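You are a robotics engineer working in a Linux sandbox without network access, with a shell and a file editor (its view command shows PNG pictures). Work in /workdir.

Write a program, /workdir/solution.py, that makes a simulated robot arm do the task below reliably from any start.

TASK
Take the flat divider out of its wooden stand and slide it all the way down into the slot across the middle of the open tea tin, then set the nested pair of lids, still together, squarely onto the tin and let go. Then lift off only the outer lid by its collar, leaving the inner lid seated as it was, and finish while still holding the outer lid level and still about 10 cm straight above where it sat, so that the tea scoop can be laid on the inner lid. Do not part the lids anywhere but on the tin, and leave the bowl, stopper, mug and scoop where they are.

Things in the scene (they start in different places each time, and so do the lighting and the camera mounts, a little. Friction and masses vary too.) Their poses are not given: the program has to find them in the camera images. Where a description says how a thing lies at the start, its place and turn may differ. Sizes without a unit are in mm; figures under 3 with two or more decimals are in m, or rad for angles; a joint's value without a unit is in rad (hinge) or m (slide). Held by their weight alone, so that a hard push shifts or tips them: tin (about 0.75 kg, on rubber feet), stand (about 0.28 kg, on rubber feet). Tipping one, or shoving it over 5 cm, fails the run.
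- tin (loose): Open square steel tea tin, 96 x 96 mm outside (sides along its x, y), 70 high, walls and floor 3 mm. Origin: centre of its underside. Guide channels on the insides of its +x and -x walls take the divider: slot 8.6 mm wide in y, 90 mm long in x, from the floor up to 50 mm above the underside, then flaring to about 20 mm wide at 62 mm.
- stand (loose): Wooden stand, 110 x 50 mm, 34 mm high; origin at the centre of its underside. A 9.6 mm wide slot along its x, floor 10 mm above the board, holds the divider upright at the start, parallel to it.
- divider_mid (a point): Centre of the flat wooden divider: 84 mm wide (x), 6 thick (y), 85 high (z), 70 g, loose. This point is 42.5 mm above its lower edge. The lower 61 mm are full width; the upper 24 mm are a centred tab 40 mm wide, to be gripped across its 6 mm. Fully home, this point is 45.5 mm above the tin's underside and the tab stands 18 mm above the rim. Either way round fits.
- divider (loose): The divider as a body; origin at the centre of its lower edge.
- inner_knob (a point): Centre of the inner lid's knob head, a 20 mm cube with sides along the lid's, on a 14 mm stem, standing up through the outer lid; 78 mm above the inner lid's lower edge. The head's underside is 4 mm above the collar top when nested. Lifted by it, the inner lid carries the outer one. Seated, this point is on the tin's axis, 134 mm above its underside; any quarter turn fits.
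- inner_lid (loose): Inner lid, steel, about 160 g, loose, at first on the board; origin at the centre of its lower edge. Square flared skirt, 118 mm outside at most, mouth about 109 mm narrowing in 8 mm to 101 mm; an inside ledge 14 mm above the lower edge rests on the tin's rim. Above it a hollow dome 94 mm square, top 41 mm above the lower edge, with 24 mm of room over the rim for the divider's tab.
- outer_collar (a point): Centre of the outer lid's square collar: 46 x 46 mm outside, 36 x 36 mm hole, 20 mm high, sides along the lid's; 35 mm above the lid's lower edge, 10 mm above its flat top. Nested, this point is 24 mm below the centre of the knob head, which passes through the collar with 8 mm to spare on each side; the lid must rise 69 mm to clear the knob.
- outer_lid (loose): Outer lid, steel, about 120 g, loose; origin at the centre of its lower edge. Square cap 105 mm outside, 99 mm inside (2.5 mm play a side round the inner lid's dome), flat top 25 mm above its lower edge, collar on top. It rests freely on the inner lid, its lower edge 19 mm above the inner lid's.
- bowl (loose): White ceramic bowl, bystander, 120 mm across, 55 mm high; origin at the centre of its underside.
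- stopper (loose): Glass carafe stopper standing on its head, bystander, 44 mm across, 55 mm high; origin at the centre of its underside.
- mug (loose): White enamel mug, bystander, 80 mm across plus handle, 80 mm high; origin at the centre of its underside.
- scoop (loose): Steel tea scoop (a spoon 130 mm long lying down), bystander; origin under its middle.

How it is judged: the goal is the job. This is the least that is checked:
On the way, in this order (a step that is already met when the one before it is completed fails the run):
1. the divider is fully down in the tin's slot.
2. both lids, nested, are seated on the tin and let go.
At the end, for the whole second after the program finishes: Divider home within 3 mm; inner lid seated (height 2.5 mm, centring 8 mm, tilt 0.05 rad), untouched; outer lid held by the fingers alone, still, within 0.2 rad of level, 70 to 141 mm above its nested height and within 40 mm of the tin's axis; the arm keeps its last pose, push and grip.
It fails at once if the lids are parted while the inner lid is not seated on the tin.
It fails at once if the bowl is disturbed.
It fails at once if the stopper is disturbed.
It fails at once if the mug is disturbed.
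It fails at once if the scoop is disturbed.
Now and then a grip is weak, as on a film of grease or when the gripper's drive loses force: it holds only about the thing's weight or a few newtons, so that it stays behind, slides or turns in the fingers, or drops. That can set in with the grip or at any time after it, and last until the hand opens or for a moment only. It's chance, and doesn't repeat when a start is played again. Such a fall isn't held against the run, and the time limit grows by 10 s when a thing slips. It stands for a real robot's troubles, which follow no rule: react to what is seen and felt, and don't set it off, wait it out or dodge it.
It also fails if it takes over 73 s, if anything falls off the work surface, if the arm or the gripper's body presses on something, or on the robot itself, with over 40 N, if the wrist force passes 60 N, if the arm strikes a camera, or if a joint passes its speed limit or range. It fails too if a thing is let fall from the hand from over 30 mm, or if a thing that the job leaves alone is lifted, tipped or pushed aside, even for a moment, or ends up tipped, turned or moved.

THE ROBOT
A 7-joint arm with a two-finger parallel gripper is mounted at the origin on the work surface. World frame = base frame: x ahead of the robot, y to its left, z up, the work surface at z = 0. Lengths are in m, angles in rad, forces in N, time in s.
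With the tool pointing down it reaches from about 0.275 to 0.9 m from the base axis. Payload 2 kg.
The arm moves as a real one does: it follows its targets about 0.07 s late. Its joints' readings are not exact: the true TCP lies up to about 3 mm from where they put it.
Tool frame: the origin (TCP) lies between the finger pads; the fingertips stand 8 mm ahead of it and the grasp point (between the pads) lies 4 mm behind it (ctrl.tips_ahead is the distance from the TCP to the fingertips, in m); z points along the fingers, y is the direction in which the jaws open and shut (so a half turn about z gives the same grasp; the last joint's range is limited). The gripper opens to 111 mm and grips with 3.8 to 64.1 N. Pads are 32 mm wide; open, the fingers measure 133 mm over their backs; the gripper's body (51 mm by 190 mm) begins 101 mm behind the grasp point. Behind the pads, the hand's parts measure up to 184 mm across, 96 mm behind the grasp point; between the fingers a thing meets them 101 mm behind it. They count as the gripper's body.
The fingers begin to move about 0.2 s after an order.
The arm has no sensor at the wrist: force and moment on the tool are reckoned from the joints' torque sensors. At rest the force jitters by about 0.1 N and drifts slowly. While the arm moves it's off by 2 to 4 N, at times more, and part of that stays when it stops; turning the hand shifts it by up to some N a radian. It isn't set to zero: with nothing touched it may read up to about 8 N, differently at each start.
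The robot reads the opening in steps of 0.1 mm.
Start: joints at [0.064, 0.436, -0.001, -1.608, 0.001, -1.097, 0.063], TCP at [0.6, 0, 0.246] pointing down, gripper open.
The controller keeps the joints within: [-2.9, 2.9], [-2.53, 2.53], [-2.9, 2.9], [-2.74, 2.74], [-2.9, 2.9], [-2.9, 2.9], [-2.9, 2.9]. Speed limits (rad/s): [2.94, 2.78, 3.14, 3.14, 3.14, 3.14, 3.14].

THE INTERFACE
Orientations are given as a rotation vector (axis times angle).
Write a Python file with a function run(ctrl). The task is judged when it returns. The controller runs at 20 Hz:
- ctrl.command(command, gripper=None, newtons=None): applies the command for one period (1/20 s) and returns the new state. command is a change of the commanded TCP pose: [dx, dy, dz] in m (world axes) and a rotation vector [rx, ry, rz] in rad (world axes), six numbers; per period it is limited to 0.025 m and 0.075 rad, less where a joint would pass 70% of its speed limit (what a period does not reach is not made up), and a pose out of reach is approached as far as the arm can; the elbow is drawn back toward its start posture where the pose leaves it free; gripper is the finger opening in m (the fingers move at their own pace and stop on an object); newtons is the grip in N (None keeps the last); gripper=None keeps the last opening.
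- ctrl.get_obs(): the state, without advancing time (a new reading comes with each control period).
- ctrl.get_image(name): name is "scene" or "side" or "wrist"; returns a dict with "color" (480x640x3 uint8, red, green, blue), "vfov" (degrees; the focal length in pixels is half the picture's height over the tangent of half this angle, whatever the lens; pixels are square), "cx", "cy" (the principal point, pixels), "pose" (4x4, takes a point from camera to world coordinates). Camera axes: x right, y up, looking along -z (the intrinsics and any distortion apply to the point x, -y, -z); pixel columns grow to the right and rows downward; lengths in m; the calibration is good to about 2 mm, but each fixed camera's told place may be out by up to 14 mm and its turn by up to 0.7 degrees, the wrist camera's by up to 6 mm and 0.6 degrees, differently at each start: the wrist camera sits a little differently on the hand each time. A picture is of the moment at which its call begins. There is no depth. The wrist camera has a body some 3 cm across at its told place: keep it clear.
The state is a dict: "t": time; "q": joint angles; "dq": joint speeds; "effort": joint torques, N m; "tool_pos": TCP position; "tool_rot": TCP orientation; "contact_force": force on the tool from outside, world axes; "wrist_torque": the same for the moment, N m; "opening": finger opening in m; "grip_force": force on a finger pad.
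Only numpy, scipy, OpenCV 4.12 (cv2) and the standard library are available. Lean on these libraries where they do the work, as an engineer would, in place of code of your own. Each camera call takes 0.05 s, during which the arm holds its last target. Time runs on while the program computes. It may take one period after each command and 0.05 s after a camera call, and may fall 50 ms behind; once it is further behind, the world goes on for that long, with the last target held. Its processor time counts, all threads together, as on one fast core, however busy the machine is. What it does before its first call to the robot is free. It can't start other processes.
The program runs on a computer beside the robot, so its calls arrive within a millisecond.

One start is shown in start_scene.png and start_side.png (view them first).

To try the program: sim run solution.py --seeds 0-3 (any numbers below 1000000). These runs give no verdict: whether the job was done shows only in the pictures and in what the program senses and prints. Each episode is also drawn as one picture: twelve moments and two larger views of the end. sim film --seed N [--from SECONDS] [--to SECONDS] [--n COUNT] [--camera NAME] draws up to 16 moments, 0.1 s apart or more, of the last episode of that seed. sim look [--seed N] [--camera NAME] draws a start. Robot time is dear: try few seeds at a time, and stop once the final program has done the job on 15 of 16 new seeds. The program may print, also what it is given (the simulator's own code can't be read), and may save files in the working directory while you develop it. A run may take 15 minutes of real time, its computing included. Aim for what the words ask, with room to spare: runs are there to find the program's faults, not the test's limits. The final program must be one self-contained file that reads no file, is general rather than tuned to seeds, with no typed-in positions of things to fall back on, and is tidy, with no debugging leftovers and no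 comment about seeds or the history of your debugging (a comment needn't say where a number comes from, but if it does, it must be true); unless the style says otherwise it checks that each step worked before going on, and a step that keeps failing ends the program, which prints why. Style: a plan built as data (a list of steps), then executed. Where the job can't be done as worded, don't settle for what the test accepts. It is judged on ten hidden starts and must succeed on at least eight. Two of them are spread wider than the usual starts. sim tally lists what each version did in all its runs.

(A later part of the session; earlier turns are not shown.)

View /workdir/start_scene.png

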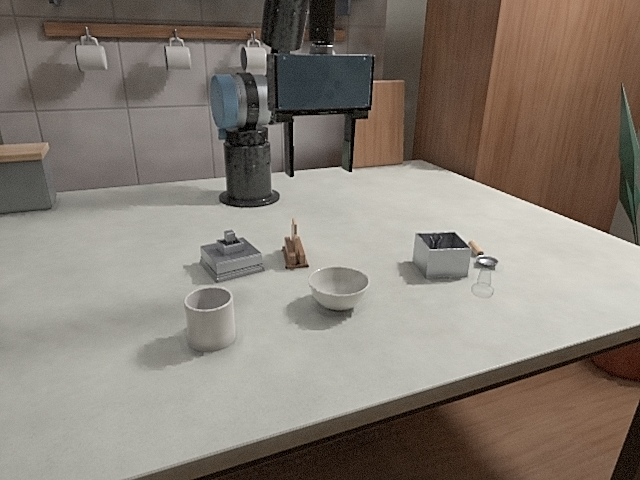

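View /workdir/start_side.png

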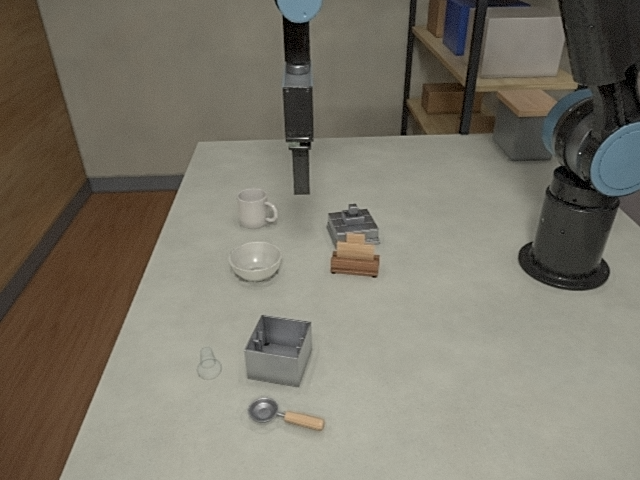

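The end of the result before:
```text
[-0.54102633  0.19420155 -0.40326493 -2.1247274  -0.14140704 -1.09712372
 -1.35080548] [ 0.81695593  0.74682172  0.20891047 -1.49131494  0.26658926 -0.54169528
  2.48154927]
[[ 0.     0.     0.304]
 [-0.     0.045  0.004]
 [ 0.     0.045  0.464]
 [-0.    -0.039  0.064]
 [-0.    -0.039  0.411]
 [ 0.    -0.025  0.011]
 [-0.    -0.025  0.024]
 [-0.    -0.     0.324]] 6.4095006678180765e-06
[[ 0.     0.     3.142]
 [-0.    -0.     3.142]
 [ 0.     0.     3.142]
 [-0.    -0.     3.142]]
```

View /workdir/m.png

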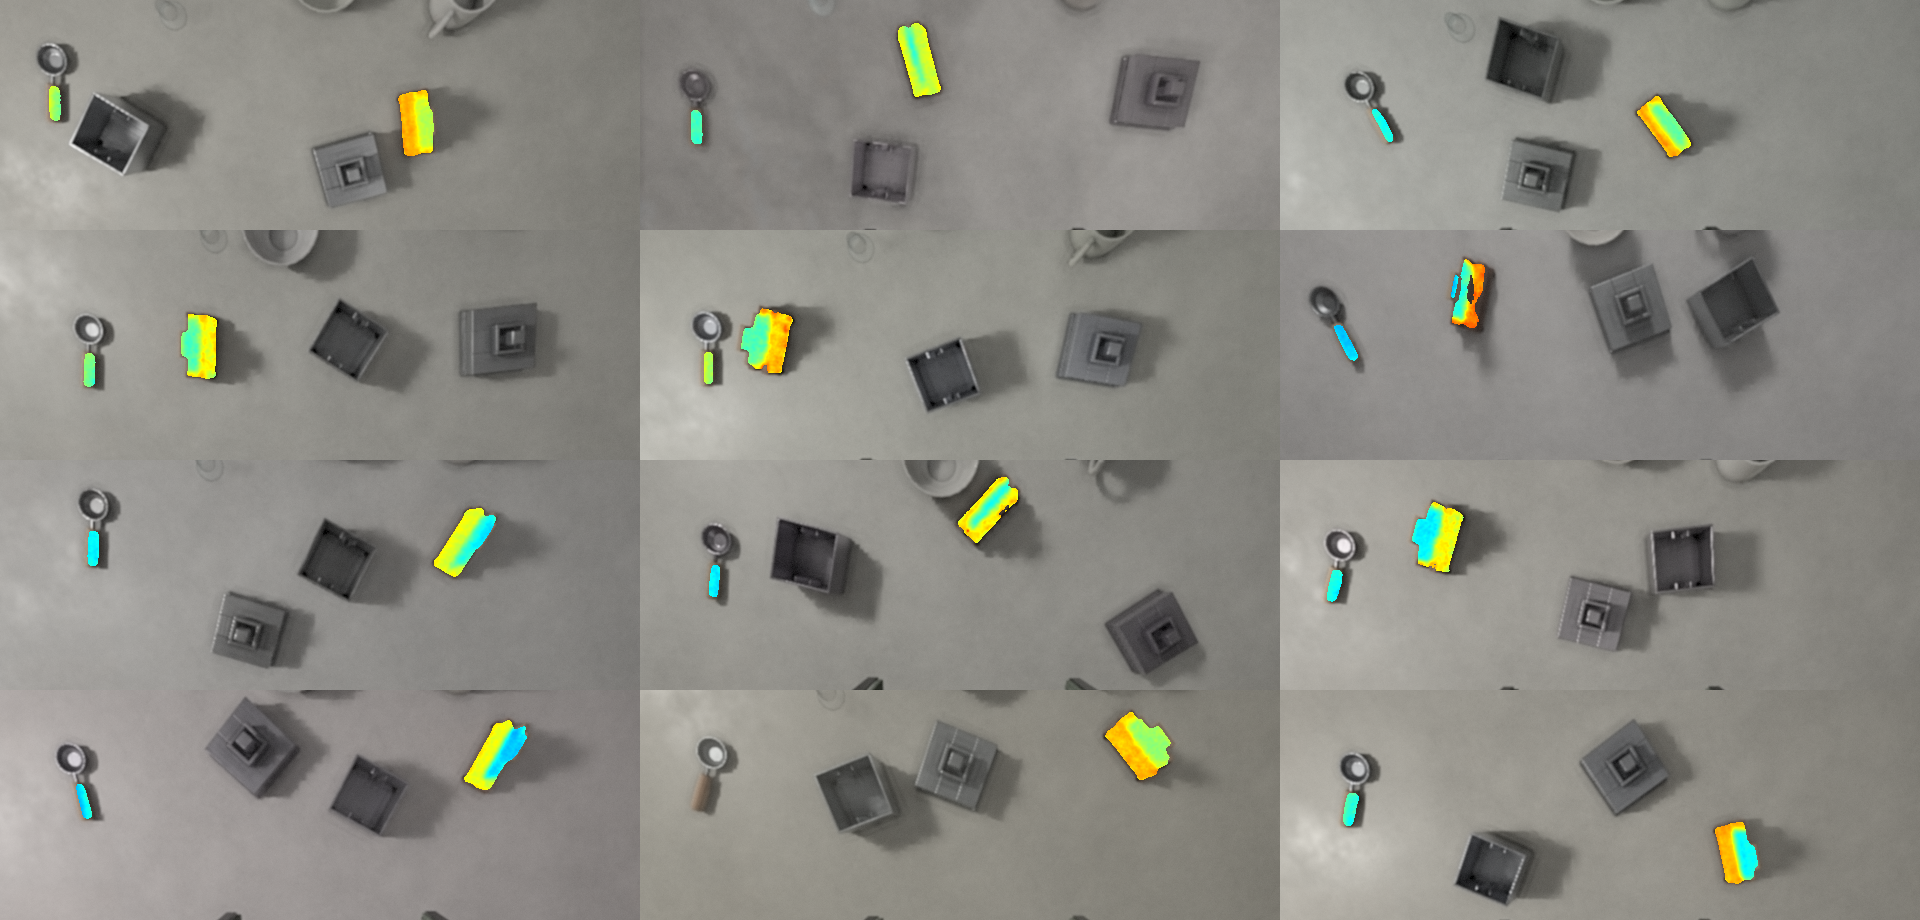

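```bash
cd /workdir; cp solution.py old/v1.py; cat > solution.py <<'E'
"""Put the divider into the tea tin, seat the nested lids on it, and lift the outer lid off.

Things are found by fitting their edges to the pictures of all three cameras; the same fit
corrects where the cameras are said to be. PLAN, at the end of the file, lists the steps.
"""
import copy
import itertools
from collections import Counter, namedtuple
from dataclasses import dataclass
from functools import cached_property

import cv2
import numpy as np
from numpy.linalg import inv, norm
from scipy.spatial.transform import Rotation

cv2.setNumThreads(1)
MM = 1e-3
QUARTER = np.pi / 2


class Failure(Exception):
    """A step did not work."""


# ------------------------------------------------------------------ poses

def pose(xyz=(0, 0, 0), rotvec=(0, 0, 0)):
    T = np.eye(4)
    T[:3, :3] = cv2.Rodrigues(np.array(rotvec, float))[0]
    T[:3, 3] = xyz
    return T


def shift(x=0.0, y=0.0, z=0.0, yaw=0.0):
    return pose((x, y, z), (0, 0, yaw))


def rotvec_of(T):
    return Rotation.from_matrix(T[:3, :3]).as_rotvec()


def yaw_of(T):
    return np.arctan2(T[1, 0] - T[0, 1], T[0, 0] + T[1, 1])


def tilt_of(T):
    return np.arccos(np.clip(T[2, 2], -1, 1))


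def azimuth(T):
    return np.arctan2(T[1, 3], T[0, 3])


def apply(T, points):
    return points @ T[:3, :3].T + T[:3, 3]


def apart(A, B):
    return norm(A[:2, 3] - B[:2, 3])


def wrapped(angle):
    return (angle + np.pi) % (2 * np.pi) - np.pi


def level(T):
    return shift(*T[:3, 3], yaw_of(T))


def at_height(T, z):
    return shift(z=z - T[2, 3]) @ T


def squared(T, period, yaw=None):
    """Of T's turns by whole periods, the one nearest the yaw (by default, facing away from the base)."""
    yaw = azimuth(T) if yaw is None else yaw
    return T @ shift(yaw=-period * np.round(wrapped(yaw_of(T) - yaw) / period))


def span(reach, step):
    n = round(reach / step)
    return np.arange(-n, n + 1) * step


def grid(*axes):
    return np.stack(np.meshgrid(*axes, indexing="ij"), -1).reshape(-1, len(axes)).astype(float)


DOWN = pose(rotvec=(np.pi, 0, 0))
HOME = shift(z=3 * MM)        # the divider in the tin's frame
IN_STAND = shift(z=10 * MM)   # the divider in the stand's frame
SEATED = shift(z=56 * MM)     # the inner lid in the tin's frame
NESTED = shift(z=19 * MM)     # the outer lid in the inner lid's frame


# --------------------------------------------------- shapes (given in mm)

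def loop(*corners):
    return list(zip(corners, corners[1:] + corners[:1]))


def outline(sx, sy, z):
    x, y = sx / 2, sy / 2
    return loop((x, y, z), (-x, y, z), (-x, -y, z), (x, -y, z))


def frame(sx, sy, z0, z1):
    low, high = outline(sx, sy, z0), outline(sx, sy, z1)
    return low + high + [(a[0], b[0]) for a, b in zip(low, high)]


def block(sx, sy, z0, z1, x=0, y=0):
    return [((x - sx / 2, y - sy / 2, z0), (x + sx / 2, y + sy / 2, z1))]


def tube(outer, inner, z0, z1):
    wall, mid = (outer - inner) / 2, (outer + inner) / 4
    return [box for s in (-mid, mid)
            for box in block(wall, outer, z0, z1, x=s) + block(outer, wall, z0, z1, y=s)]


def raised(items, dz):
    return list(np.array(items, float) + (0, 0, dz))


def crosses(starts, ends, boxes):
    """Which of the line segments pass through one of the boxes."""
    ray = (ends - starts)[:, None] + 1e-12
    a = (boxes[:, 0] + 0.2 * MM - starts[:, None]) / ray
    b = (boxes[:, 1] - 0.2 * MM - starts[:, None]) / ray
    enter, leave = np.minimum(a, b).max(2), np.maximum(a, b).min(2)
    return ((enter < leave) & (leave > 0) & (enter < 1)).any(1)


def blocked(starts, ends, obstacles):
    """Which of the world-frame segments pass through one of the obstacles, each a (pose, boxes)."""
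    hit = np.zeros(len(starts), bool)
    for T, boxes in obstacles:
        hit |= crosses(apply(inv(T), starts), apply(inv(T), ends), boxes)
    return hit


class Shape:
    """Points along a thing's edges, and the boxes that make up its body."""

    def __init__(self, edges, boxes, spacing=5, wooden=False):
        points, tangents = [], []
        for a, b in np.array(edges, float):
            n = max(2, round(norm(b - a) / spacing))
            points += [a + (b - a) * (i + 1) / (n + 1) for i in range(n)]
            tangents += [(b - a) / norm(b - a)] * n
        self.points, self.tangents = np.array(points) * MM, np.array(tangents)
        self.middle = (self.points.min(0) + self.points.max(0)) / 2
        self.boxes = np.array(boxes) * MM
        self.wooden = wooden
        self.screens = []

    def among(self, obstacles):
        """This shape where the obstacles may hide parts of it."""
        shape = copy.copy(self)
        shape.screens = list(obstacles)
        return shape

    def lowest(self, T):
        return apply(T, self.points)[:, 2].min()


PROFILE = [(42, 0), (42, 61), (20, 61), (20, 85), (-20, 85), (-20, 61), (-42, 61), (-42, 0)]
DIVIDER_EDGES = ([edge for y in (-3, 3) for edge in loop(*[(x, y, z) for x, z in PROFILE])]
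                 + [((x, -3, z), (x, 3, z)) for x, z in PROFILE])
DIVIDER_BOXES = block(84, 6, 0, 61) + block(40, 6, 61, 85)
STAND_EDGES = frame(110, 50, 3, 10) + frame(110, 40, 10, 34)
STAND_BOXES = block(110, 50, 3, 10) + block(110, 15, 10, 34, y=12.3) + block(110, 15, 10, 34, y=-12.3)
OUTER_EDGES = frame(105, 105, 0, 25) + frame(46, 46, 25, 45) + outline(36, 36, 45)
OUTER_BOXES = block(105, 105, 0, 25) + tube(46, 36, 25, 45)
SKIRT_AND_KNOB = outline(117, 117, 1) + frame(20, 20, 68, 88)
INNER_BOXES = block(108, 108, 0, 17) + block(94, 94, 17, 41) + block(20, 20, 68, 88)

TIN = Shape(frame(96, 96, 0, 70) + outline(90, 90, 70), tube(96, 90, 0, 70) + block(96, 96, 0, 3))
DIVIDER = Shape(DIVIDER_EDGES, DIVIDER_BOXES, 2.5, wooden=True)
STAND = Shape(STAND_EDGES, STAND_BOXES, wooden=True)
FULL_STAND = Shape(STAND_EDGES + raised(DIVIDER_EDGES, 10), STAND_BOXES + raised(DIVIDER_BOXES, 10), wooden=True)
OUTER = Shape(OUTER_EDGES, OUTER_BOXES)
INNER = Shape(SKIRT_AND_KNOB + frame(94, 94, 17, 41), INNER_BOXES)
LIDS = Shape(SKIRT_AND_KNOB + raised(OUTER_EDGES, 19), INNER_BOXES + raised(OUTER_BOXES, 19))


# --------------------------------------------------------------- pictures

class View:
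    """One picture, with where its camera and the hand were when it was taken."""

    def __init__(self, name, image, state, corrections):
        self.name, self.corrections = name, corrections
        self.color = image["color"]
        self.size = np.array(self.color.shape[1::-1])
        self.focal = self.size[1] / 2 / np.tan(np.radians(image["vfov"]) / 2)
        self.centre = np.array([image["cx"], image["cy"]])
        self.told = image["pose"] @ DOWN
        self.tool = pose(state["tool_pos"], state["tool_rot"])
        y = state["opening"] / MM / 2 + 6.5
        hand = block(38, 15, -105, 11, y=y) + block(38, 15, -105, 11, y=-y) + block(58, 200, -200, -95)
        self.hand = [(self.tool, np.array(hand) * MM)]

    @property
    def camera(self):
        """The camera's corrected pose: x to the right, y down the picture, z ahead."""
        return self.told @ self.corrections[self.name]

    @cached_property
    def tones(self):
        """Brightness, and warmth (red less blue), which marks the wood."""
        smooth = cv2.GaussianBlur(self.color.astype(np.float32), (0, 0), 0.7)
        return cv2.transform(smooth, np.float32([[0.3, 0.5, 0.2], [1.5, 0, -1.5]]))

    @cached_property
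    def sharp(self):
        """The gradients of both tones, relative to the brightness nearby."""
        slopes = cv2.merge([cv2.Sobel(self.tones, -1, dx, 1 - dx, scale=1 / 8) for dx in (1, 0)])
        return slopes / (cv2.blur(self.tones[..., 0], (15, 15)) + 20)[..., None]

    @cached_property
    def blurred(self):
        return 2 * cv2.GaussianBlur(self.sharp, (0, 0), 2.0)

    @cached_property
    def edge_strength(self):
        return np.abs(self.blurred).max(2)

    @cached_property
    def wood(self):
        warmth = self.tones[..., 1] / (self.tones[..., 0] + 20)
        return np.float32(warmth - np.median(warmth[:self.size[1] // 2:4, ::4]) > 0.2)

    def pixels(self, in_camera):
        return in_camera[..., :2] / in_camera[..., 2:] * np.float32(self.focal) + np.float32(self.centre)

    def project(self, points):
        return self.pixels(apply(inv(self.camera), points))

    def in_sight(self, points):
        pixels = self.project(points)
        return (~blocked(points, self.camera[:3, 3], self.hand)
                & (pixels > 3).all(1) & (pixels < self.size - 4).all(1))

    @staticmethod
    def lookup(picture, pixels):
        return cv2.remap(picture, pixels.astype(np.float32), None, cv2.INTER_LINEAR)

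    def most_near(self, picture, points, reach):
        """The picture's greatest value within `reach` pixels of each of the world points."""
        return self.lookup(cv2.dilate(picture, np.ones((2 * reach + 1,) * 2)), self.project(points)[None])[0]

    def edges(self, shape, T, screened=True):
        """The shape's points that can be seen, and their edges' normals in the picture."""
        world, eye = apply(T, shape.points), apply(inv(T), self.camera[:3, 3])
        along = self.project(apply(T, shape.points + shape.tangents * MM)) - self.project(world)
        length = norm(along, axis=1) + 1e-9
        normals = along[:, ::-1] * (1, -1) / length[:, None]
        seen = ~crosses(shape.points, eye, shape.boxes) & (length > 0.3 * length.max())
        if screened:
            seen &= self.in_sight(world) & ~blocked(world, self.camera[:3, 3], shape.screens)
        points, normals = shape.points[seen], normals[seen]
        if shape.wooden:
            # Only the silhouette of a wooden part shows well; its normals are made to point inward.
            aside = normals @ (inv(T) @ self.camera)[:3, :2].T * 0.6 * MM
            plus, minus = (crosses(2 * points - eye + s * aside, eye + s * aside, shape.boxes) for s in (1, -1))
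            normals[minus] *= -1
            points, normals = points[plus != minus], normals[plus != minus]
        return points, normals.astype(np.float32)

    def contrast(self, pixels, normals, wooden=False, coarse=False):
        """How sharply the picture changes at the pixels, across and along their edges."""
        g = self.lookup(self.blurred if coarse else self.sharp, pixels)
        nx, ny = normals[..., 0], normals[..., 1]
        across, along = np.abs(g[..., 0] * nx + g[..., 2] * ny), np.abs(g[..., 0] * ny - g[..., 2] * nx)
        if wooden:
            across += np.maximum(g[..., 1] * nx + g[..., 3] * ny, 0)
            along += np.abs(g[..., 1] * ny - g[..., 3] * nx)
        return across, along

    def support(self, shape, T, moves, coarse=False, screened=True):
        """From 0 to 1, for each move of the shape and each seen point: how like an edge it looks there."""
        points, normals = self.edges(shape, T, screened)
        if not len(points):
            return np.zeros((len(moves), 0))
        if len(moves) > 300:
            some = np.linspace(0, len(points) - 1, min(len(points), 60)).astype(int)
            points, normals = points[some], normals[some]
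        to_camera = inv(self.camera)
        moved = np.float32(apply(to_camera @ T, points)) + np.float32(moves @ to_camera[:3, :3].T)[:, None]
        across, along = self.contrast(self.pixels(moved), normals, shape.wooden, coarse)
        return np.maximum(across - along, 0) / (across + np.float32(0.06 if shape.wooden else 0.025))

    def match(self, shape, T, reach):
        """For each seen point: how many pixels off the picture's edge lies, and how far to trust that."""
        points, normals = self.edges(shape, T)
        if not len(points):
            return points, normals, np.zeros(0), np.zeros(0)
        offsets = span(reach, 0.25)
        pixels = self.project(apply(T, points))[:, None] + offsets[:, None] * normals[:, None]
        c = cv2.GaussianBlur(self.contrast(pixels, normals[:, None], shape.wooden)[0], (7, 1), 1.5)
        peaks = np.zeros_like(c)
        peaks[:, 1:-1] = c[:, 1:-1] * ((c[:, 1:-1] >= c[:, 2:]) & (c[:, 1:-1] > c[:, :-2]))
        best = (np.sqrt(peaks) * np.exp(-(offsets / reach) ** 2)).argmax(1)
        strength = peaks[np.arange(len(c)), best] ** 2
        return points, normals, offsets[best], strength / (strength + 0.03 ** 2)


# --------------------------------------------------------- finding things

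# How far a pose may be out along and about its own axes when it is fitted.
UPRIGHT = (5 * MM, 5 * MM, 1 * MM, 0, 0, 0.1)
FREE = (5 * MM, 5 * MM, 5 * MM, 0.1, 0.1, 0.1)
SEEN = 0.28   # the least score at which a thing counts as seen
NONE = [0]


def scores(views, shape, T, moves, coarse=False):
    """The mean support for the shape at T, after each of the world-frame moves."""
    support = np.hstack([view.support(shape, T, moves, coarse) for view in views])
    return support.sum(1) / max(support.shape[1], 35 * len(views))


def score(views, shape, T):
    return scores(views, shape, T, np.zeros((1, 3)))[0]


def best_of(views, shape, poses):
    return max(poses, key=lambda T: score(views, shape, T))


def search(views, shape, T, shifts, turns=(NONE,) * 3, axes=None):
    """The best pose on a grid of shifts along and turns about the given axes (by default T's own)."""
    axes = T if axes is None else axes
    moves = grid(*shifts) @ axes[:3, :3].T
    best, best_score = T, -1
    for turn in grid(*turns):
        turned = axes @ pose(rotvec=turn) @ inv(axes) @ T
        s = scores(views, shape, turned, moves)
        if s.max() > best_score:
            best, best_score = pose(moves[s.argmax()]) @ turned, s.max()
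    return best


@dataclass
class Thing:
    shape: Shape
    pose: np.ndarray
    views: list
    doubt: tuple = UPRIGHT


def adjust(things, camera_doubts, reaches=(3, 2.5, 2, 2, 1.5, 1.5)):
    """Pull the things' poses, and the corrections of the cameras named, onto the pictures' edges.

    Each round matches the edges anew, within fewer pixels, and takes one weighted least-squares step.
    """
    cameras, corrections = list(camera_doubts), things[0].views[0].corrections
    doubt = np.array([thing.doubt for thing in things] + list(camera_doubts.values())) + 1e-7
    total = np.array([[0.0] * 6] * len(things)
                     + [[*corrections[name][:3, 3], *rotvec_of(corrections[name])] for name in cameras])
    for reach in reaches:
        rows, errors = [], []
        for i, thing in enumerate(things):
            for view in thing.views:
                points, normals, error, weight = view.match(thing.shape, thing.pose, reach)
                to_camera = inv(view.camera) @ thing.pose
                p = apply(to_camera, points)
                g = np.c_[normals, -(normals * p[:, :2]).sum(1) / p[:, 2]] * view.focal / p[:, 2:]
                J = np.zeros((len(p), *doubt.shape))
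                J[:, i] = np.c_[g @ to_camera[:3, :3], np.cross(points, g @ to_camera[:3, :3])]
                if view.name in cameras:
                    J[:, len(things) + cameras.index(view.name)] = -np.c_[g, np.cross(p, g)]
                weight = np.sqrt(weight / (1 + (2.5 * error / reach) ** 2))
                rows.append((J * doubt).reshape(len(p), doubt.size) * weight[:, None])
                errors.append(error * weight)
        A = np.vstack(rows + [np.eye(doubt.size)])
        b = np.concatenate(errors + [-(total / doubt).ravel()])
        step = np.linalg.solve(A.T @ A, A.T @ b).reshape(doubt.shape) * doubt
        total += step
        for thing, s in zip(things, step):
            thing.pose = thing.pose @ pose(s[:3], s[3:])
        for name, s in zip(cameras, total[len(things):]):
            corrections[name] = pose(s[:3], s[3:])


def fit(views, shape, T, doubt=UPRIGHT, **how):
    thing = Thing(shape, T, views, doubt)
    adjust([thing], {}, **how)
    return thing.pose


def locate(views, shape, T, reach, doubt=UPRIGHT):
    """The pose of a shape that has at most slid by `reach` from T and turned a little."""
    wide, near = span(reach, 2 * MM), span(3 * MM, 0.75 * MM)
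    T = search(views, shape, T, (wide, wide, NONE), (NONE, NONE, span(0.12, 0.04)))
    T = search(views, shape, T, (near, near, NONE), (NONE, NONE, span(0.02, 0.02)))
    return fit(views, shape, T, doubt)


def unless_moved(views, shape, T, found):
    """T, unless the pose found fits the pictures clearly better."""
    return found if score(views, shape, found) > score(views, shape, T) + 0.06 else T


def candidates(view, shape, period):
    """The three likeliest places for an upright shape on the table, each as (score, pose)."""
    spots = grid(np.arange(0.26, 0.78, 0.007), span(0.48, 0.007), NONE)
    middles = spots + (0, 0, shape.middle[2])
    near = view.most_near(view.wood, middles, 4) > 0 if shape.wooden else \
        view.most_near(view.edge_strength, middles, 16) > 0.025
    spots = spots[near & view.in_sight(middles)]
    yaws = np.arange(0, period, np.radians(10))
    table = np.zeros((len(yaws), len(spots)))
    for y in span(0.5, 0.1):
        strip = np.flatnonzero(np.abs(spots[:, 1] - y) <= 0.05)
        for k, yaw in enumerate(yaws if len(strip) else ()):
            T = shift(view.camera[0, 3], y, 0, yaw)
            table[k, strip] = view.support(shape, T, spots[strip] - T[:3, 3], True, False).mean(1)
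    found, best = [], table.max(0)
    while len(found) < 3 and best.any():
        i = best.argmax()
        best[norm(spots - spots[i], axis=1) < 0.04] = 0
        T = locate([view], shape, shift(*spots[i], yaws[table[:, i].argmax()]), 12 * MM)
        found.append((score([view], shape, T), at_height(T, 0)))
    return found


def find_all(view):
    """Tin, lids and stand: the best-supported choice in which no two share a place."""
    options = [candidates(view, shape, period)
               for shape, period in ((TIN, QUARTER), (LIDS, QUARTER), (FULL_STAND, np.pi))]
    choices = [c for c in itertools.product(*options) if min(s for s, _ in c) > SEEN
               and all(apart(a[1], b[1]) > 0.075 for a, b in itertools.combinations(c, 2))]
    if not choices:
        raise Failure("the tin, the lids and the stand are not all in sight")
    return [T for _, T in max(choices, key=lambda c: sum(s for s, _ in c))]


def hunt(views, shape, attitudes, near, reach):
    """The pose of a thing that fell within `reach` of a point and lies about in one of the attitudes."""
    above = views[0]
    moves = grid(span(reach, 7 * MM), span(reach, 7 * MM), (5 * MM, 45 * MM))
    moves = moves[norm(moves[:, :2], axis=1) < reach]
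    if shape.wooden:
        moves = moves[above.most_near(above.wood, moves + (*near[:2], 0.015), 3) > 0]
    if not len(moves):
        raise Failure("nothing like it lies near where it fell")
    found = []
    for R in attitudes:
        T = shift(*(near - apply(R, shape.middle))[:2], -shape.lowest(R)) @ R
        s = above.support(shape, T, moves, True, False).mean(1)
        found.append((s.max(), pose(moves[s.argmax()]) @ T))
    placed = []
    for _, T in sorted(found, key=lambda f: -f[0])[:30]:
        ray = above.camera[:3, 3] - apply(T, shape.middle)
        moves = np.outer(span(0.04, 0.004), ray / ray[2])
        moves = moves[moves[:, 2] + shape.lowest(T) > -8 * MM]
        s = scores(views, shape, T, moves, coarse=True)
        placed.append((s.max(), pose(moves[s.argmax()]) @ T))
    return best_of(views, shape, [fit(views, shape, T, FREE, reaches=(6, 5, 4, 3, 2, 2))
                                  for _, T in sorted(placed, key=lambda f: -f[0])[:8]])


def attitudes(yaws, leans, directions):
    """Rotations made of a yaw and, after it, a lean in one of a number of directions."""
    axes = [(np.cos(a), np.sin(a), 0) for a in np.arange(directions) * 2 * np.pi / directions]
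    tilts = [np.eye(4)] + [pose(rotvec=np.radians(lean) * np.array(axis)) for lean in leans for axis in axes]
    return [shift(yaw=np.radians(yaw)) @ tilt for yaw in yaws for tilt in tilts]


FLAT = pose(rotvec=(-QUARTER, 0, 0))   # the divider lying down, its tab along y
LID_ATTITUDES = attitudes(range(0, 90, 15), (15, 30), 8)
DIVIDER_ATTITUDES = [R @ FLAT for R in attitudes(range(0, 360, 15), (22, 45, 70), 4)]


def guide_evidence(views, tin):
    """How much the pictures change along the tin's x walls, where the guide channels would be."""
    points = grid((-42, -40, 40, 42), range(-15, 16), [58]) * MM
    total = 0
    for view in views:
        pixels = view.project(apply(tin, points))
        along = view.project(apply(tin, points + (0, MM, 0))) - pixels
        total += view.contrast(pixels[None], along / norm(along, axis=1, keepdims=True))[0].mean()
    return total


def register_wrist(views, tin):
    """Shift the wrist camera so that views from different hand turns agree on the tin; return its pose."""
    seen = [locate([view], TIN, tin, 0.024, (5 * MM,) * 3 + (0, 0, 0.1)) for view in views]
    A = np.vstack([np.c_[-view.camera[:3, :3], np.eye(3, 2)] for view in views])
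    *offset, x, y = np.linalg.lstsq(A, np.concatenate([T[:3, 3] for T in seen]))[0]
    views[0].corrections["wrist"] = views[0].corrections["wrist"] @ pose(offset)
    return shift(x, y, 0, yaw_of(seen[0]))


def register_fixed(view, things):
    """Shift a fixed camera sideways until the things' outlines fall on its picture's edges."""
    for reach, step, coarse in ((0.04, 0.003, True), (0.005, 0.001, False)):
        moves = grid(span(reach, step), span(reach, step), NONE)
        total = sum(scores([view], t.shape, t.pose, moves @ view.camera[:3, :3].T, coarse) for t in things)
        view.corrections[view.name] = view.corrections[view.name] @ pose(-moves[total.argmax()])


# -------------------------------------------------------------------- arm

PERIOD = 0.05
OPEN = 0.111
TIGHT = 60
CAMERAS = ("wrist", "scene", "side")


class Arm:
    """Smooth, force-guarded motion, and a watch on whatever the fingers hold."""

    def __init__(self, ctrl):
        self.ctrl = ctrl
        self.state = ctrl.get_obs()
        self.target = self.tool
        self.corrections = {name: np.eye(4) for name in CAMERAS}
        self.width = None   # of the thing held
        self.newtons = 0
        self.weak = False   # whether the present grip has lost force at some time

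    @property
    def tool(self):
        return pose(self.state["tool_pos"], self.state["tool_rot"])

    @property
    def force(self):
        return np.array(self.state["contact_force"])

    def send(self, move=(0, 0, 0), turn=(0, 0, 0), **fingers):
        if self.width and self.weak:
            fingers["newtons"] = TIGHT
        self.state = self.ctrl.command([*move, *turn], **fingers)
        if self.width:
            self.weak |= self.state["grip_force"] < 0.7 * self.newtons
            if self.state["opening"] < self.width - 3 * MM:
                self.width = None
                raise Failure("it slipped out of the fingers")

    def wait(self, seconds):
        for _ in range(round(seconds / PERIOD)):
            self.send()

    def step_to(self, T):
        move, turn = T[:3, 3] - self.target[:3, 3], rotvec_of(T @ inv(self.target))
        self.target = T
        self.send(move, turn)

    def move(self, goal, speed=0.4, ramp=0.35, limit=None, while_firm=False):
        """Go straight to the goal. Stop, and return True, if the force changes by more than the limit."""
        start, rest = self.target, self.force
        move, turn = goal[:3, 3] - start[:3, 3], rotvec_of(goal @ inv(start))
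        turn_rate = 1.4 if norm(turn[:2]) < 0.2 else 0.8
        cruise = max(norm(move) / speed, norm(turn) / turn_rate, ramp)
        rates = np.convolve(np.ones(int(np.ceil(cruise / PERIOD))), np.hanning(round(ramp / PERIOD) + 2)[1:-1])
        for part in np.cumsum(rates) / rates.sum():
            T = pose(rotvec=turn * part) @ start
            T[:3, 3] = start[:3, 3] + move * part
            self.step_to(T)
            if limit and norm(self.force - rest) > limit:
                overrun = (T[:3, 3] - self.tool[:3, 3]) @ move / norm(move) + 0.5 * MM
                self.step_to(pose(-overrun * move / norm(move)) @ T)
                return True
            if while_firm and self.weak:
                break
        return False

    def settle(self):
        """Let the arm catch up, then take out what it still lacks of its target."""
        self.wait(0.15)
        for _ in range(8):
            lack, turn = self.target[:3, 3] - self.tool[:3, 3], rotvec_of(self.target @ inv(self.tool))
            if norm(lack * (1, 1, 0.4)) < 0.6 * MM and norm(turn) < 0.005:
                return
            self.send(0.5 * lack, 0.5 * turn)
            self.wait(0.1)
        if norm(lack) > 3 * MM or norm(turn) > 0.03:
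            raise Failure("the arm does not reach its target")

    def rise(self, z, **how):
        if self.target[2, 3] < z - MM:
            self.move(at_height(self.target, z), **how)

    def set_opening(self, opening, wait=False):
        self.width, self.weak = None, False
        self.send(gripper=opening)
        for _ in range(30 if wait else 0):
            if abs(self.state["opening"] - opening) < 2 * MM:
                break
            self.send()

    def close_on(self, width, newtons):
        self.send(gripper=0.0, newtons=newtons)
        openings = []
        while len(openings) < 40 and not (len(openings) > 7 and np.ptp(openings[-3:]) < 0.25 * MM):
            self.send()
            openings.append(self.state["opening"])
        if abs(openings[-1] - width) > 2.5 * MM:
            raise Failure(f"the fingers stopped at {openings[-1] / MM:.1f} mm, not at {width / MM:.0f} mm")
        self.width, self.newtons = openings[-1], newtons

    def look(self, cameras=CAMERAS):
        views = []
        for name in cameras:
            self.state = self.ctrl.get_obs()
            views.append(View(name, self.ctrl.get_image(name), self.state, self.corrections))
        return views


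# ------------------------------------------------------------------ grips

# `tool` is the hand's pose in the thing's frame; `room` is how much wider the fingers open to get there.
Grip = namedtuple("Grip", "tool width room newtons on_edges", defaults=[False])


def top_grips(height, width, newtons, turns):
    return [Grip(shift(z=height * MM, yaw=2 * np.pi * k / turns) @ DOWN, width * MM, 24 * MM, newtons)
            for k in range(turns)]


def edge_grips(spot, width, toward, angles):
    """Grips across the divider's edges from one face, the fingertips reaching just short of the other.

    The hand leans toward a direction in the divider's plane and stands at one of the angles to that plane.
    """
    grips, toward = [], np.array(toward, float)
    for angle, face, turn in itertools.product(np.radians(angles), (1, -1), (1, -1)):
        normal = np.array([0, face, 0])
        back = np.cos(angle) * toward + np.sin(angle) * normal
        tip_edge = np.cos(angle) * normal - np.sin(angle) * toward
        corner_to_middle = 16 * tip_edge * (angle < QUARTER - 0.1)
        tool = pose((spot - 2.5 * normal + corner_to_middle + 8 * back) * MM)
        tool[:3, :3] = np.c_[turn * tip_edge, np.cross(-back, turn * tip_edge), -back]
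        grips.append(Grip(tool, width * MM, 16 * MM, 40, True))
    return grips


KNOB_GRIPS = top_grips(78, 20, 22, 4)
COLLAR_GRIPS = top_grips(38.5, 46, 25, 4)
TAB_GRIPS = top_grips(59, 6, 15, 2)
AWKWARD_TAB_GRIPS = top_grips(81, 6, 25, 2) + edge_grips((0, 0, 77), 40, (0, 0, 1), (20, 35, 50))
BODY_GRIPS = [grip for s in (1, -1) for grip in edge_grips((0, 0, 32), 84, (0, 0, s), (30, 50, 70, 90))
              + edge_grips((0, 0, 42.5), 85, (s, 0, 0), (30, 50, 70, 90))]


def hand_segments(opening):
    """Lines along the tool axis that trace the fingers, the gripper's body and the camera."""
    half = opening / MM / 2
    sides = [s * (half + d) for s in (1, -1) for d in (0, 5.5, 11)]
    fronts = np.vstack([grid(span(16, 8), sides, [8]), grid(span(27, 9), span(96, 8), [-100]),
                        grid((55, 70, 85), (-20, 0, 10), [-170])]) * MM
    return fronts, fronts - (0, 0, 0.11)


def twist_of(tool):
    """The hand's turn about the vertical, counted without passing behind the last joint's range."""
    return azimuth(tool) + wrapped(yaw_of(tool @ DOWN) - azimuth(tool))


# -------------------------------------------------------------------- job

SURVEY = shift(0.44, 0, 0.44) @ DOWN
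CLEAR = 0.105   # the height at which a thing or a fingertip passes over all that stands on the table
LIFT = 0.1


class Job:
    """What is known of the things, and the steps of the task. A pose of None has to be looked for."""

    def __init__(self, ctrl):
        self.arm = Arm(ctrl)
        self.overview = None
        self.tin = self.stand = self.divider = self.lids = self.outer = None
        self.grip = self.in_hand = self.goal = self.last_at = None
        self.attempt = 0

    # ---- looking

    def obstacles(self, *names):
        shapes = {"tin": TIN, "stand": STAND, "lids": LIDS}
        return [(getattr(self, name), shapes[name].boxes) for name in names if getattr(self, name) is not None]

    def view_from_above(self, T, height=0.135, cameras=CAMERAS):
        """Pictures with the wrist camera over T and the hand turned along it."""
        self.travel(at_height(level(T) @ shift(x=-0.03), height) @ DOWN)
        self.arm.wait(0.2)
        return self.arm.look(cameras)

    def view_around(self, T):
        """Pictures of the table round T, from which the poses of tin and lids are brought up to date."""
        views = self.view_from_above(shift(np.clip(T[0, 3], 0.4, 0.62), T[1, 3]), 0.33)
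        self.tin = unless_moved(views, TIN, self.tin, locate(views, TIN, self.tin, 0.012))
        return views

    def survey(self):
        self.arm.move(SURVEY)
        self.arm.wait(0.2)
        self.overview = self.arm.look()
        self.tin, self.lids, self.stand = find_all(self.overview[0])

    def measure(self):
        """Look closely at each thing, and fit their poses together with those of the cameras."""
        lids, tin, stand = squared(self.lids, QUARTER, 0), squared(self.tin, QUARTER, 0), squared(self.stand, np.pi)
        across_stand = squared(stand @ shift(yaw=QUARTER), np.pi)
        across_tin = squared(tin @ shift(yaw=QUARTER), np.pi, yaw_of(across_stand))
        lid_views, tin_views, stand_views = (
            [self.view_from_above(T, cameras=["wrist"])[0] for T in poses]
            for poses in ([lids], [tin, across_tin], [across_stand, stand]))

        tin = Thing(TIN, register_wrist(tin_views, tin), tin_views)
        lids = Thing(LIDS, locate(lid_views, LIDS, lids, 0.024), lid_views)
        stand = Thing(FULL_STAND, locate(stand_views, FULL_STAND, stand, 0.024), stand_views)
        shape = DIVIDER.among([(stand.pose, STAND.boxes)])
        divider = Thing(shape, locate(stand_views, shape, stand.pose @ IN_STAND, 4 * MM), stand_views)
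        things = [tin, lids, divider]
        for view in self.overview[1:]:
            register_fixed(view, things)
        for thing in things:
            thing.views = thing.views + self.overview[1:]
        fixed = (8 * MM,) * 3 + (0.007,) * 3
        adjust(things, {"wrist": (4 * MM,) * 3 + (0.005,) * 3, "scene": fixed, "side": fixed})
        if min(score(t.views, t.shape, t.pose) for t in things) < SEEN:
            raise Failure("the close views do not bear out the survey")
        self.tin = max((tin.pose, tin.pose @ shift(yaw=QUARTER)), key=lambda T: guide_evidence(tin_views, T))
        self.lids, self.stand, self.divider = lids.pose, stand.pose, divider.pose

    # ---- choosing grips

    def clutter(self, points):
        """For each point, whether the first survey picture leaves it open that something stands there."""
        view = self.overview[0]
        return (view.most_near(view.edge_strength, points, 4) > 0.03) | ~view.in_sight(points)

    def hand_cost(self, tool, opening, obstacles):
        """How awkward a hand pose is; infinite if it is out of reach or would hit something."""
        tilt, twist = tilt_of(tool @ DOWN), abs(twist_of(tool) - azimuth(tool))
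        wrist_radius = norm(apply(tool, np.array([0, 0, -0.35]))[:2])
        if tilt > 0.95 or twist > 2.4 or not 0.28 < wrist_radius < 0.88:
            return np.inf
        fronts, backs = (apply(tool, p) for p in hand_segments(opening))
        margin = np.outer((-1, 1), (2.5 * MM, 2.5 * MM, 0))
        if fronts[:, 2].min() < -3 * MM or blocked(fronts, backs, [(T, b + margin) for T, b in obstacles]).any():
            return np.inf
        return tilt + 0.2 * twist + 5 * max(wrist_radius - 0.7, 0)

    def choose(self, T, grips, goals, obstacles):
        """The easiest (grip, goal) by which a thing at T can be taken and put at a goal, or None."""
        best, least = None, np.inf
        for grip in grips:
            pick, opening = T @ grip.tool, grip.width + grip.room
            cost = self.hand_cost(pick, opening, obstacles)
            if cost >= least:
                continue
            cost += 0.2 * abs(twist_of(pick) - twist_of(self.arm.target))
            if grip.on_edges:
                points = apply(pick, np.linspace(*hand_segments(opening), 6).reshape(-1, 3))
                cost += 1 + 4 * self.clutter(points[points[:, 2] < 0.09]).mean()
            for goal in goals:
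                place = shift(z=6 * MM) @ goal @ grip.tool
                turn = abs(twist_of(place) - twist_of(pick))
                total = cost + 0.2 * turn + self.hand_cost(place, opening, obstacles)
                if turn < 2.6 and total < least:
                    best, least = (grip, goal), total
        return best

    # ---- handling

    def travel(self, goal):
        """Take the empty hand to a pose, over the top of whatever is in between."""
        arm = self.arm
        tilted = max(tilt_of(goal @ DOWN), tilt_of(arm.target @ DOWN)) > 0.1
        over = CLEAR + (0.07 if tilted else 0.025)
        if tilted or apart(goal, arm.target) > 0.05:
            arm.rise(over)
            if goal[2, 3] < over:
                arm.move(at_height(goal, over))
        arm.move(goal)

    def take(self, T, choice):
        arm = self.arm
        if choice is None:
            raise Failure("there is no way to grip it where it lies")
        self.grip, self.goal = choice
        tool, self.last_at = T @ self.grip.tool, T
        arm.set_opening(self.grip.width + self.grip.room)
        self.travel(tool @ shift(z=-0.045))
        arm.settle()
        if arm.move(tool @ shift(z=-5 * MM), speed=0.03 if self.grip.on_edges else 0.07, ramp=0.2, limit=10):
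            raise Failure("the fingers met something on the way in")
        if not self.grip.on_edges:
            arm.move(tool, speed=0.015, ramp=0.1, limit=6)
        else:
            arm.move(tool @ shift(z=3 * MM), speed=0.008, ramp=0.1, limit=5)
        arm.close_on(self.grip.width, self.grip.newtons)
        self.in_hand = inv(arm.tool) @ T

    def put(self, T, **how):
        """Move the thing held to a pose; True if it met something on the way."""
        try:
            return self.arm.move(T @ inv(self.in_hand), **how)
        finally:
            self.last_at = self.arm.tool @ self.in_hand

    def check_hold(self, shape):
        """Look at the thing in the hand, and note it if it has slid or turned between the pads."""
        self.arm.wait(0.15)
        views = self.arm.look()
        tool = views[0].tool
        T = tool @ self.in_hand
        down = tool[2, :3] * -0.014
        found = search(views, shape, T, (down[0] + span(0.016, 2 * MM), NONE, down[2] + span(0.02, 2 * MM)),
                       (NONE, span(0.48, 0.06), NONE), tool)
        to_thing = np.abs(self.in_hand[:3, :3].T)
        doubt = (*to_thing @ (3 * MM, 0.3 * MM, 3 * MM), *to_thing @ (0.003, 0.05, 0.003))
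        T = unless_moved(views, shape, T, fit(views, shape, found, doubt))
        if score(views, shape, T) < SEEN:
            raise Failure("it is not to be seen in the fingers")
        self.in_hand = inv(tool) @ T
        return views

    def hoist(self, shape):
        """Raise the thing held, straight up, to where it can be carried to its goal."""
        T = self.arm.target @ self.in_hand
        over_goal = at_height(self.goal, CLEAR) @ inv(self.in_hand)
        rise = max(CLEAR - shape.lowest(T), over_goal[2, 3] - self.arm.target[2, 3])
        return rise > 3 * MM and self.put(shift(z=rise) @ T, speed=0.12, limit=15, while_firm=True)

    def put_back(self, tool, why):
        """Lower the hand to where it took the thing, let go, and fail."""
        height = self.arm.target[2, 3] - tool[2, 3]
        if height < 0.03 or not self.arm.move(shift(z=0.025) @ tool, speed=0.06, ramp=0.2, limit=6):
            self.arm.move(tool, speed=0.025, ramp=0.1, limit=6)
        self.let_go()
        raise Failure(why)

    def lift(self, shape):
        start = self.arm.target
        stuck = self.hoist(shape)
        if stuck or self.arm.weak:
            self.put_back(start, "it is stuck" if stuck else "the grip is weak")
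        self.check_hold(shape)

    def carry(self, shape):
        self.hoist(shape)
        if self.put(at_height(self.goal, CLEAR), speed=0.28, ramp=0.45, limit=15):
            raise Failure("it met something on the way")

    def lower(self, stages, tolerance):
        """Lower the thing onto its goal until it is felt to land. A stage is (mm above the goal, speed)."""
        for height, speed in stages:
            if self.put(shift(z=height * MM) @ self.goal, speed=speed, ramp=0.15, limit=6):
                break
        short = (self.arm.tool @ self.in_hand)[2, 3] - self.goal[2, 3]
        if short > tolerance:
            self.put(at_height(self.goal, CLEAR), speed=0.1)
            raise Failure(f"it stopped {short / MM:.0f} mm too high")

    def line_up_with_tin(self, shape, screens):
        """Bring the thing held to just above the rim. Later attempts aim a little to either side."""
        views = self.check_hold(shape)
        tin_shape = TIN.among([(views[0].tool @ self.in_hand, screens)])
        tin = unless_moved(views, tin_shape, self.tin, locate(views, tin_shape, self.tin, 6 * MM))
        aside = shift(x=(0, 2.5, -5)[self.attempt % 3] * MM)
        self.goal, self.tin = tin @ aside @ inv(self.tin) @ self.goal, tin
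        self.put(at_height(self.goal, 0.078), speed=0.08, ramp=0.2, limit=10)
        self.arm.settle()

    def let_go(self):
        """Open the fingers and draw them back clear of the thing."""
        arm = self.arm
        arm.set_opening(self.grip.width + self.grip.room, wait=True)
        arm.move(arm.target @ shift(z=-0.04), speed=0.2, ramp=0.2)
        arm.set_opening(OPEN)

    def back_off(self):
        """After a failure with nothing in the hand: get the fingers out of the way."""
        if self.grip and self.arm.state["opening"] < OPEN - 5 * MM:
            self.let_go()

    # ---- the divider

    def divider_is_home(self):
        if self.divider is None:
            return False
        off = inv(self.tin @ HOME) @ self.divider
        return bool(np.all(np.abs(off[:3, 3]) < (6 * MM, 5 * MM, 5 * MM)) and abs(off[0, 0]) > 0.99
                    and tilt_of(off) < 0.1)

    def divider_shape(self):
        return DIVIDER.among(self.obstacles("tin", "stand", "lids"))

    def divider_in_slot(self, views, slot, play):
        shape = self.divider_shape()
        T = search(views, shape, slot, (span(play, 1.5 * MM), span(3 * MM, 1.5 * MM), np.arange(-2, 24, 2) * MM),
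                   (span(0.08, 0.08), NONE, NONE))
        return fit(views, shape, T, FREE)

    def find_divider(self):
        views = self.view_around(self.last_at)
        self.lids = unless_moved(views, LIDS, self.lids, locate(views, LIDS, self.lids, 0.02))
        shape = self.divider_shape()
        T = best_of(views, shape, [
            self.divider_in_slot(views, self.tin @ HOME, 3 * MM),
            self.divider_in_slot(views, self.stand @ IN_STAND, 15 * MM),
            hunt(views, shape, DIVIDER_ATTITUDES, self.last_at[:3, 3], 0.22)])
        middle = apply(T, DIVIDER.middle)
        views += self.view_from_above(shift(*middle), max(0.135, middle[2] + 0.08))
        T = fit(views, shape, T, FREE)
        if score(views, shape, T) < SEEN:
            raise Failure("the divider is not to be seen")
        self.divider = T

    def grip_for_slot(self):
        goals = [self.tin @ shift(yaw=yaw) @ HOME for yaw in (0, np.pi)]
        obstacles = self.obstacles("tin", "stand", "lids")
        return (self.choose(self.divider, TAB_GRIPS, goals, obstacles)
                or self.choose(self.divider, AWKWARD_TAB_GRIPS, goals, obstacles))

    def divider_is_handy(self):
        return self.divider_is_home() or self.grip_for_slot() is not None

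    def open_places(self):
        """Poses for the divider to lie flat and in the clear, from which a tilt of the hand stands it in the slot."""
        spots = grid(np.arange(0.36, 0.68, 0.02), span(0.36, 0.02), [3 * MM])
        footprint = grid(span(0.07, 0.014), np.arange(-0.02, 0.16, 0.015), NONE)
        places = []
        for yaw in yaw_of(self.tin) + np.array([0, np.pi]):
            points = spots[:, None] + apply(shift(yaw=yaw), footprint)
            clutter = self.clutter(points.reshape(-1, 3)).reshape(len(spots), -1).mean(1)
            cost = 10 * clutter + norm(spots - self.divider[:3, 3], axis=1) + norm(points[:, -1] - (0.5, 0, 0), axis=1)
            flat = shift(*spots[cost.argmin()], yaw) @ FLAT
            places += [flat, flat @ shift(yaw=np.pi)]
        return places

    def lay_divider_out(self):
        """A fallen divider that cannot be put straight into the slot is first laid flat in the open."""
        T, self.divider = self.divider, None
        self.last_at = T
        self.take(T, self.choose(T, BODY_GRIPS, self.open_places(T), self.obstacles("tin", "stand", "lids")))
        self.lift(DIVIDER)
        self.carry(DIVIDER)
        self.lower(((15, 0.1), (3, 0.02)), 20 * MM)
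        self.let_go()
        views = self.view_from_above(shift(*apply(self.goal, DIVIDER.middle)))
        T = search(views, DIVIDER, self.goal, (span(0.012, 2 * MM), NONE, span(0.012, 2 * MM)),
                   (NONE, span(0.15, 0.05), NONE))
        T = fit(views, DIVIDER, T, FREE)
        if score(views, DIVIDER, T) < SEEN:
            raise Failure("the divider is not where it was laid")
        self.divider = T

    def grip_divider(self):
        choice = self.grip_for_slot()
        T, self.divider = self.divider, None
        self.last_at = T
        self.take(T, choice)

    def lift_divider(self):
        self.lift(DIVIDER)

    def carry_divider(self):
        self.carry(DIVIDER)

    def insert_divider(self):
        self.line_up_with_tin(DIVIDER, DIVIDER.boxes)
        to_floor = () if self.grip.on_edges else ((-4, 0.01),)
        self.lower(((62, 0.018), (6, 0.05)) + to_floor, 20 * MM)

    def release_divider(self):
        self.let_go()
        views = self.view_from_above(squared(self.tin, np.pi, twist_of(self.arm.target)))
        T = self.divider_in_slot(views, self.tin @ HOME, 3 * MM)
        self.divider = T if score(views, self.divider_shape(), T) > SEEN else None
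        if not self.divider_is_home():
            raise Failure("the divider is not all the way down")

    # ---- the lids

    def lids_are_seated(self):
        if self.lids is None:
            return False
        off = inv(self.tin @ SEATED) @ self.lids
        return norm(off[:2, 3]) < 6 * MM and abs(off[2, 3]) < 3.5 * MM and tilt_of(off) < 0.045

    def examine_lids(self, T):
        """Look closely at the lids, which are about at T, and note the pose of each."""
        self.lids = self.outer = None
        self.last_at = T = squared(T, QUARTER, yaw_of(squared(self.tin, QUARTER, 0)))
        views = self.view_from_above(T, T[2, 3] + 0.135)
        shape = LIDS.among(self.obstacles("tin", "stand"))
        T = locate(views, shape, T, 6 * MM, FREE)
        if score(views, shape, T) < SEEN:
            raise Failure("the lids are not where they were expected")
        T = level(T) if tilt_of(T) < 0.03 else T
        play = (1.5 * MM, 1.5 * MM, 0, 0, 0, 0.02)
        self.outer = fit(views, OUTER.among([(T, INNER.boxes)]), T @ NESTED, play)
        self.lids = fit(views, INNER.among([(self.outer, OUTER.boxes)]), T, play)

    def find_lids(self):
        T = self.lids
        if T is None:
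            views = self.view_around(self.last_at)
            shape = LIDS.among(self.obstacles("tin", "stand"))
            T = best_of(views, shape, [locate(views, shape, self.tin @ SEATED, 4 * MM, FREE),
                                       hunt(views, shape, LID_ATTITUDES, self.last_at[:3, 3], 0.14)])
        self.examine_lids(T)

    def grip_knob(self):
        goals = [self.tin @ shift(yaw=k * QUARTER) @ SEATED for k in range(4)]
        T, self.lids = self.lids, None
        self.take(T, self.choose(T, KNOB_GRIPS, goals, self.obstacles("tin", "stand")))

    def lift_lids(self):
        self.lift(LIDS)

    def carry_lids(self):
        self.carry(LIDS)

    def seat_lids(self):
        self.line_up_with_tin(LIDS, LIDS.boxes)
        self.lower(((5, 0.02), (-4, 0.01)), 6 * MM)

    def release_lids(self):
        self.let_go()
        self.examine_lids(self.goal)
        if not self.lids_are_seated():
            raise Failure("the lids are not seated")

    # ---- the outer lid

    def check_inner_lid(self, views, outer):
        shape = INNER.among([(outer, OUTER.boxes)])
        found = search(views, shape, self.lids, (NONE, NONE, np.arange(0, 0.03, 2 * MM)))
        self.lids = unless_moved(views, shape, self.lids, fit(views, shape, found, FREE))
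        if score(views, shape, self.lids) < SEEN or not self.lids_are_seated():
            return False
        return True

    def find_outer(self):
        views = self.view_around(self.tin)
        shape = OUTER.among([(self.lids, INNER.boxes)])
        on_top = [shift(z=0.075) @ R for R in LID_ATTITUDES]
        T = best_of(views, shape, [locate(views, shape, self.lids @ NESTED, 4 * MM, FREE),
                                   hunt(views, shape, LID_ATTITUDES, self.tin[:3, 3], 0.14)])
        T = squared(T, QUARTER, yaw_of(squared(self.tin, QUARTER, 0)))
        views += self.view_from_above(T, max(0.19, T[2, 3] + 0.11))
        T = fit(views, shape, T, FREE)
        if score(views, shape, T) < SEEN:
            raise Failure("the outer lid is not to be seen")
        self.outer = level(T) if tilt_of(T) < 0.03 else T

    def grip_collar(self):
        T, self.outer = self.outer, None
        goal = shift(z=LIFT) @ squared(self.lids, QUARTER, yaw_of(T)) @ NESTED
        self.take(T, self.choose(T, COLLAR_GRIPS, [goal], self.obstacles("tin", "stand")))

    def lift_outer(self):
        arm = self.arm
        start, gripped = arm.target, self.in_hand
        T = start @ self.in_hand
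        stuck = (self.put(shift(z=0.025) @ T, speed=0.035, ramp=0.2, limit=8, while_firm=True)
                 or self.put(at_height(T, self.goal[2, 3]), speed=0.1, limit=8, while_firm=True))
        if stuck or arm.weak:
            self.put_back(start, "it is stuck" if stuck else "the grip is weak")
        self.put(self.goal, speed=0.1, ramp=0.2)
        views = self.check_hold(OUTER)
        slid = inv(gripped) @ self.in_hand
        if arm.weak or norm(slid[:3, 3]) > 6 * MM or tilt_of(slid) > 0.1:
            self.put_back(start, "the outer lid is sliding in the fingers")
        if not self.check_inner_lid(views, arm.tool @ self.in_hand):
            self.put_back(start, "the inner lid has left its seat")


# ------------------------------------------------------------------- plan

# A step is passed over if `done` holds. One that fails is repeated if the thing is still in the hand;
# otherwise the plan goes on from the step named in `fall_back`.
Step = namedtuple("Step", "name action fall_back done", defaults=[lambda job: False])
TRIES = 3

PLAN = [
    Step("survey the table", Job.survey, "survey the table"),
    Step("measure the things", Job.measure, "survey the table"),
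    Step("find the divider", Job.find_divider, "find the divider", lambda job: job.divider is not None),
    Step("lay the divider out", Job.lay_divider_out, "find the divider", Job.divider_is_handy),
    Step("grip the divider", Job.grip_divider, "find the divider", Job.divider_is_home),
    Step("lift the divider", Job.lift_divider, "find the divider", Job.divider_is_home),
    Step("carry the divider", Job.carry_divider, "find the divider", Job.divider_is_home),
    Step("slide the divider in", Job.insert_divider, "find the divider", Job.divider_is_home),
    Step("let go of the divider", Job.release_divider, "find the divider", Job.divider_is_home),
    Step("find the lids", Job.find_lids, "find the lids"),
    Step("grip the knob", Job.grip_knob, "find the lids", Job.lids_are_seated),
    Step("lift the lids", Job.lift_lids, "find the lids", Job.lids_are_seated),
    Step("carry the lids", Job.carry_lids, "find the lids", Job.lids_are_seated),
    Step("seat the lids", Job.seat_lids, "find the lids", Job.lids_are_seated),
    Step("let go of the lids", Job.release_lids, "find the lids", Job.lids_are_seated),
    Step("find the outer lid", Job.find_outer, "find the outer lid", lambda job: job.outer is not None),
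    Step("grip the collar", Job.grip_collar, "find the outer lid"),
    Step("lift the outer lid", Job.lift_outer, "find the outer lid"),
]


def run(ctrl):
    job, failures, index = Job(ctrl), Counter(), 0
    names = [step.name for step in PLAN]
    while index < len(PLAN):
        step = PLAN[index]
        job.attempt = failures[step.name]
        try:
            if not step.done(job):
                step.action(job)
                print(f"{job.arm.state['t']:5.1f} s  {step.name}: done")
            index += 1
        except Failure as why:
            print(f"{job.arm.state['t']:5.1f} s  {step.name}: failed, {why}")
            failures[step.name] += 1
            if failures[step.name] >= TRIES:
                print(f"Giving up: '{step.name}' failed {TRIES} times, last because {why}.")
                return
            if not job.arm.width:
                job.back_off()
                index = names.index(step.fall_back)
    print("Finished: holding the outer lid above the closed tin.")
E
sed -i 's/def open_places(self):/def open_places(self, T):/; s/norm(spots - self.divider\[:3, 3\], axis=1)/norm(spots - T[:3, 3], axis=1)/' solution.py
cat > t3.py <<'E'
from solution import *
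import pickle,glob,time
for f in sorted(glob.glob('data/sv_*')):
    d=pickle.load(open(f,'rb')); C={n:np.eye(4) for n in ('wrist','scene','side')}
    V=[View(x['name'],x,x['obs'],C) for x in d]
    print(f,end='')
    for nm,sh,per in (('tin',TIN,QUARTER),('lids',LIDS,QUARTER),('stand',FULL_STAND,np.pi)):
        t=time.process_time(); c=sorted(candidates(V[0],sh,per),key=lambda x:-x[0])
        print(' |',nm,'%.2fs'%(time.process_time()-t),' '.join('%.2f(%.0f %.0f)'%(s,T[0,3]*1e3,T[1,3]*1e3) for s,T in c[:2]),end='')
    print()
E
python3 t3.py
```

```text
data/sv_07f8.pkl | tin 0.34s 0.64(501 345) 0.35(445 -37) | lids 0.36s 0.61(435 -48) 0.28(500 379) | stand 0.17s 0.55(519 -166) 0.32(451 -130)
data/sv_0b35.pkl | tin 0.27s 0.45(438 136) 0.38(559 -317) | lids 0.40s 0.48(569 -328) 0.33(440 137) | stand 0.20s 0.62(621 76) 0.38(642 82)
data/sv_2287.pkl | tin 0.33s 0.65(613 125) 0.39(435 106) | lids 0.39s 0.63(427 119) 0.38(624 130) | stand 0.20s 0.63(513 -110) 0.36(497 -122)
data/sv_24da.pkl | tin 0.28s 0.69(537 -39) 0.35(524 -321) | lids 0.35s 0.52(541 -301) 0.38(538 -52) | stand 0.16s 0.57(530 217) 0.24(499 220)
data/sv_25b6.pkl | tin 0.26s 0.73(482 34) 0.45(505 -57) | lids 0.32s 0.50(524 -235) 0.36(478 28) | stand 0.16s 0.50(539 340) 0.16(544 300)
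data/sv_2b42.pkl | tin 0.33s 0.63(595 -211) 0.41(584 -39) | lids 0.39s 0.63(592 -47) 0.34(557 -59) | stand 0.18s 0.49(614 226) 0.22(577 227)
data/sv_4e2b.pkl | tin 0.32s 0.70(552 -20) 0.41(434 123) | lids 0.31s 0.60(435 134) 0.38(556 -30) | stand 0.15s 0.54(586 -244) 0.28(561 -228)
data/sv_4fbf.pkl | tin 0.30s 0.70(560 253) 0.47(434 -329) | lids 0.36s 0.53(432 -343) 0.38(652 -19) | stand 0.15s 0.53(638 -41) 0.29(639 0)
data/sv_7081.pkl | tin 0.32s 0.64(555 -125) 0.34(470 15) | lids 0.33s 0.52(464 18) 0.36(553 -134) | stand 0.19s 0.52(594 283) 0.32(589 254)
data/sv_909f.pkl | tin 0.28s 0.62(544 -71) 0.40(610 118) | lids 0.36s 0.57(622 120) 0.38(549 -83) | stand 0.16s 0.51(613 -290) 0.17(596 -243)
data/sv_958c.pkl | tin 0.28s 0.59(548 172) 0.38(584 13) | lids 0.39s 0.57(595 13) 0.33(583 -20) | stand 0.22s 0.49(628 -296) 0.11(581 426)
data/sv_d7f3.pkl | tin 0.28s 0.62(426 187) 0.38(583 -30) | lids 0.32s 0.67(592 -35) 0.30(427 199) | stand 0.18s 0.56(449 -241) 0.20(423 -279)
```

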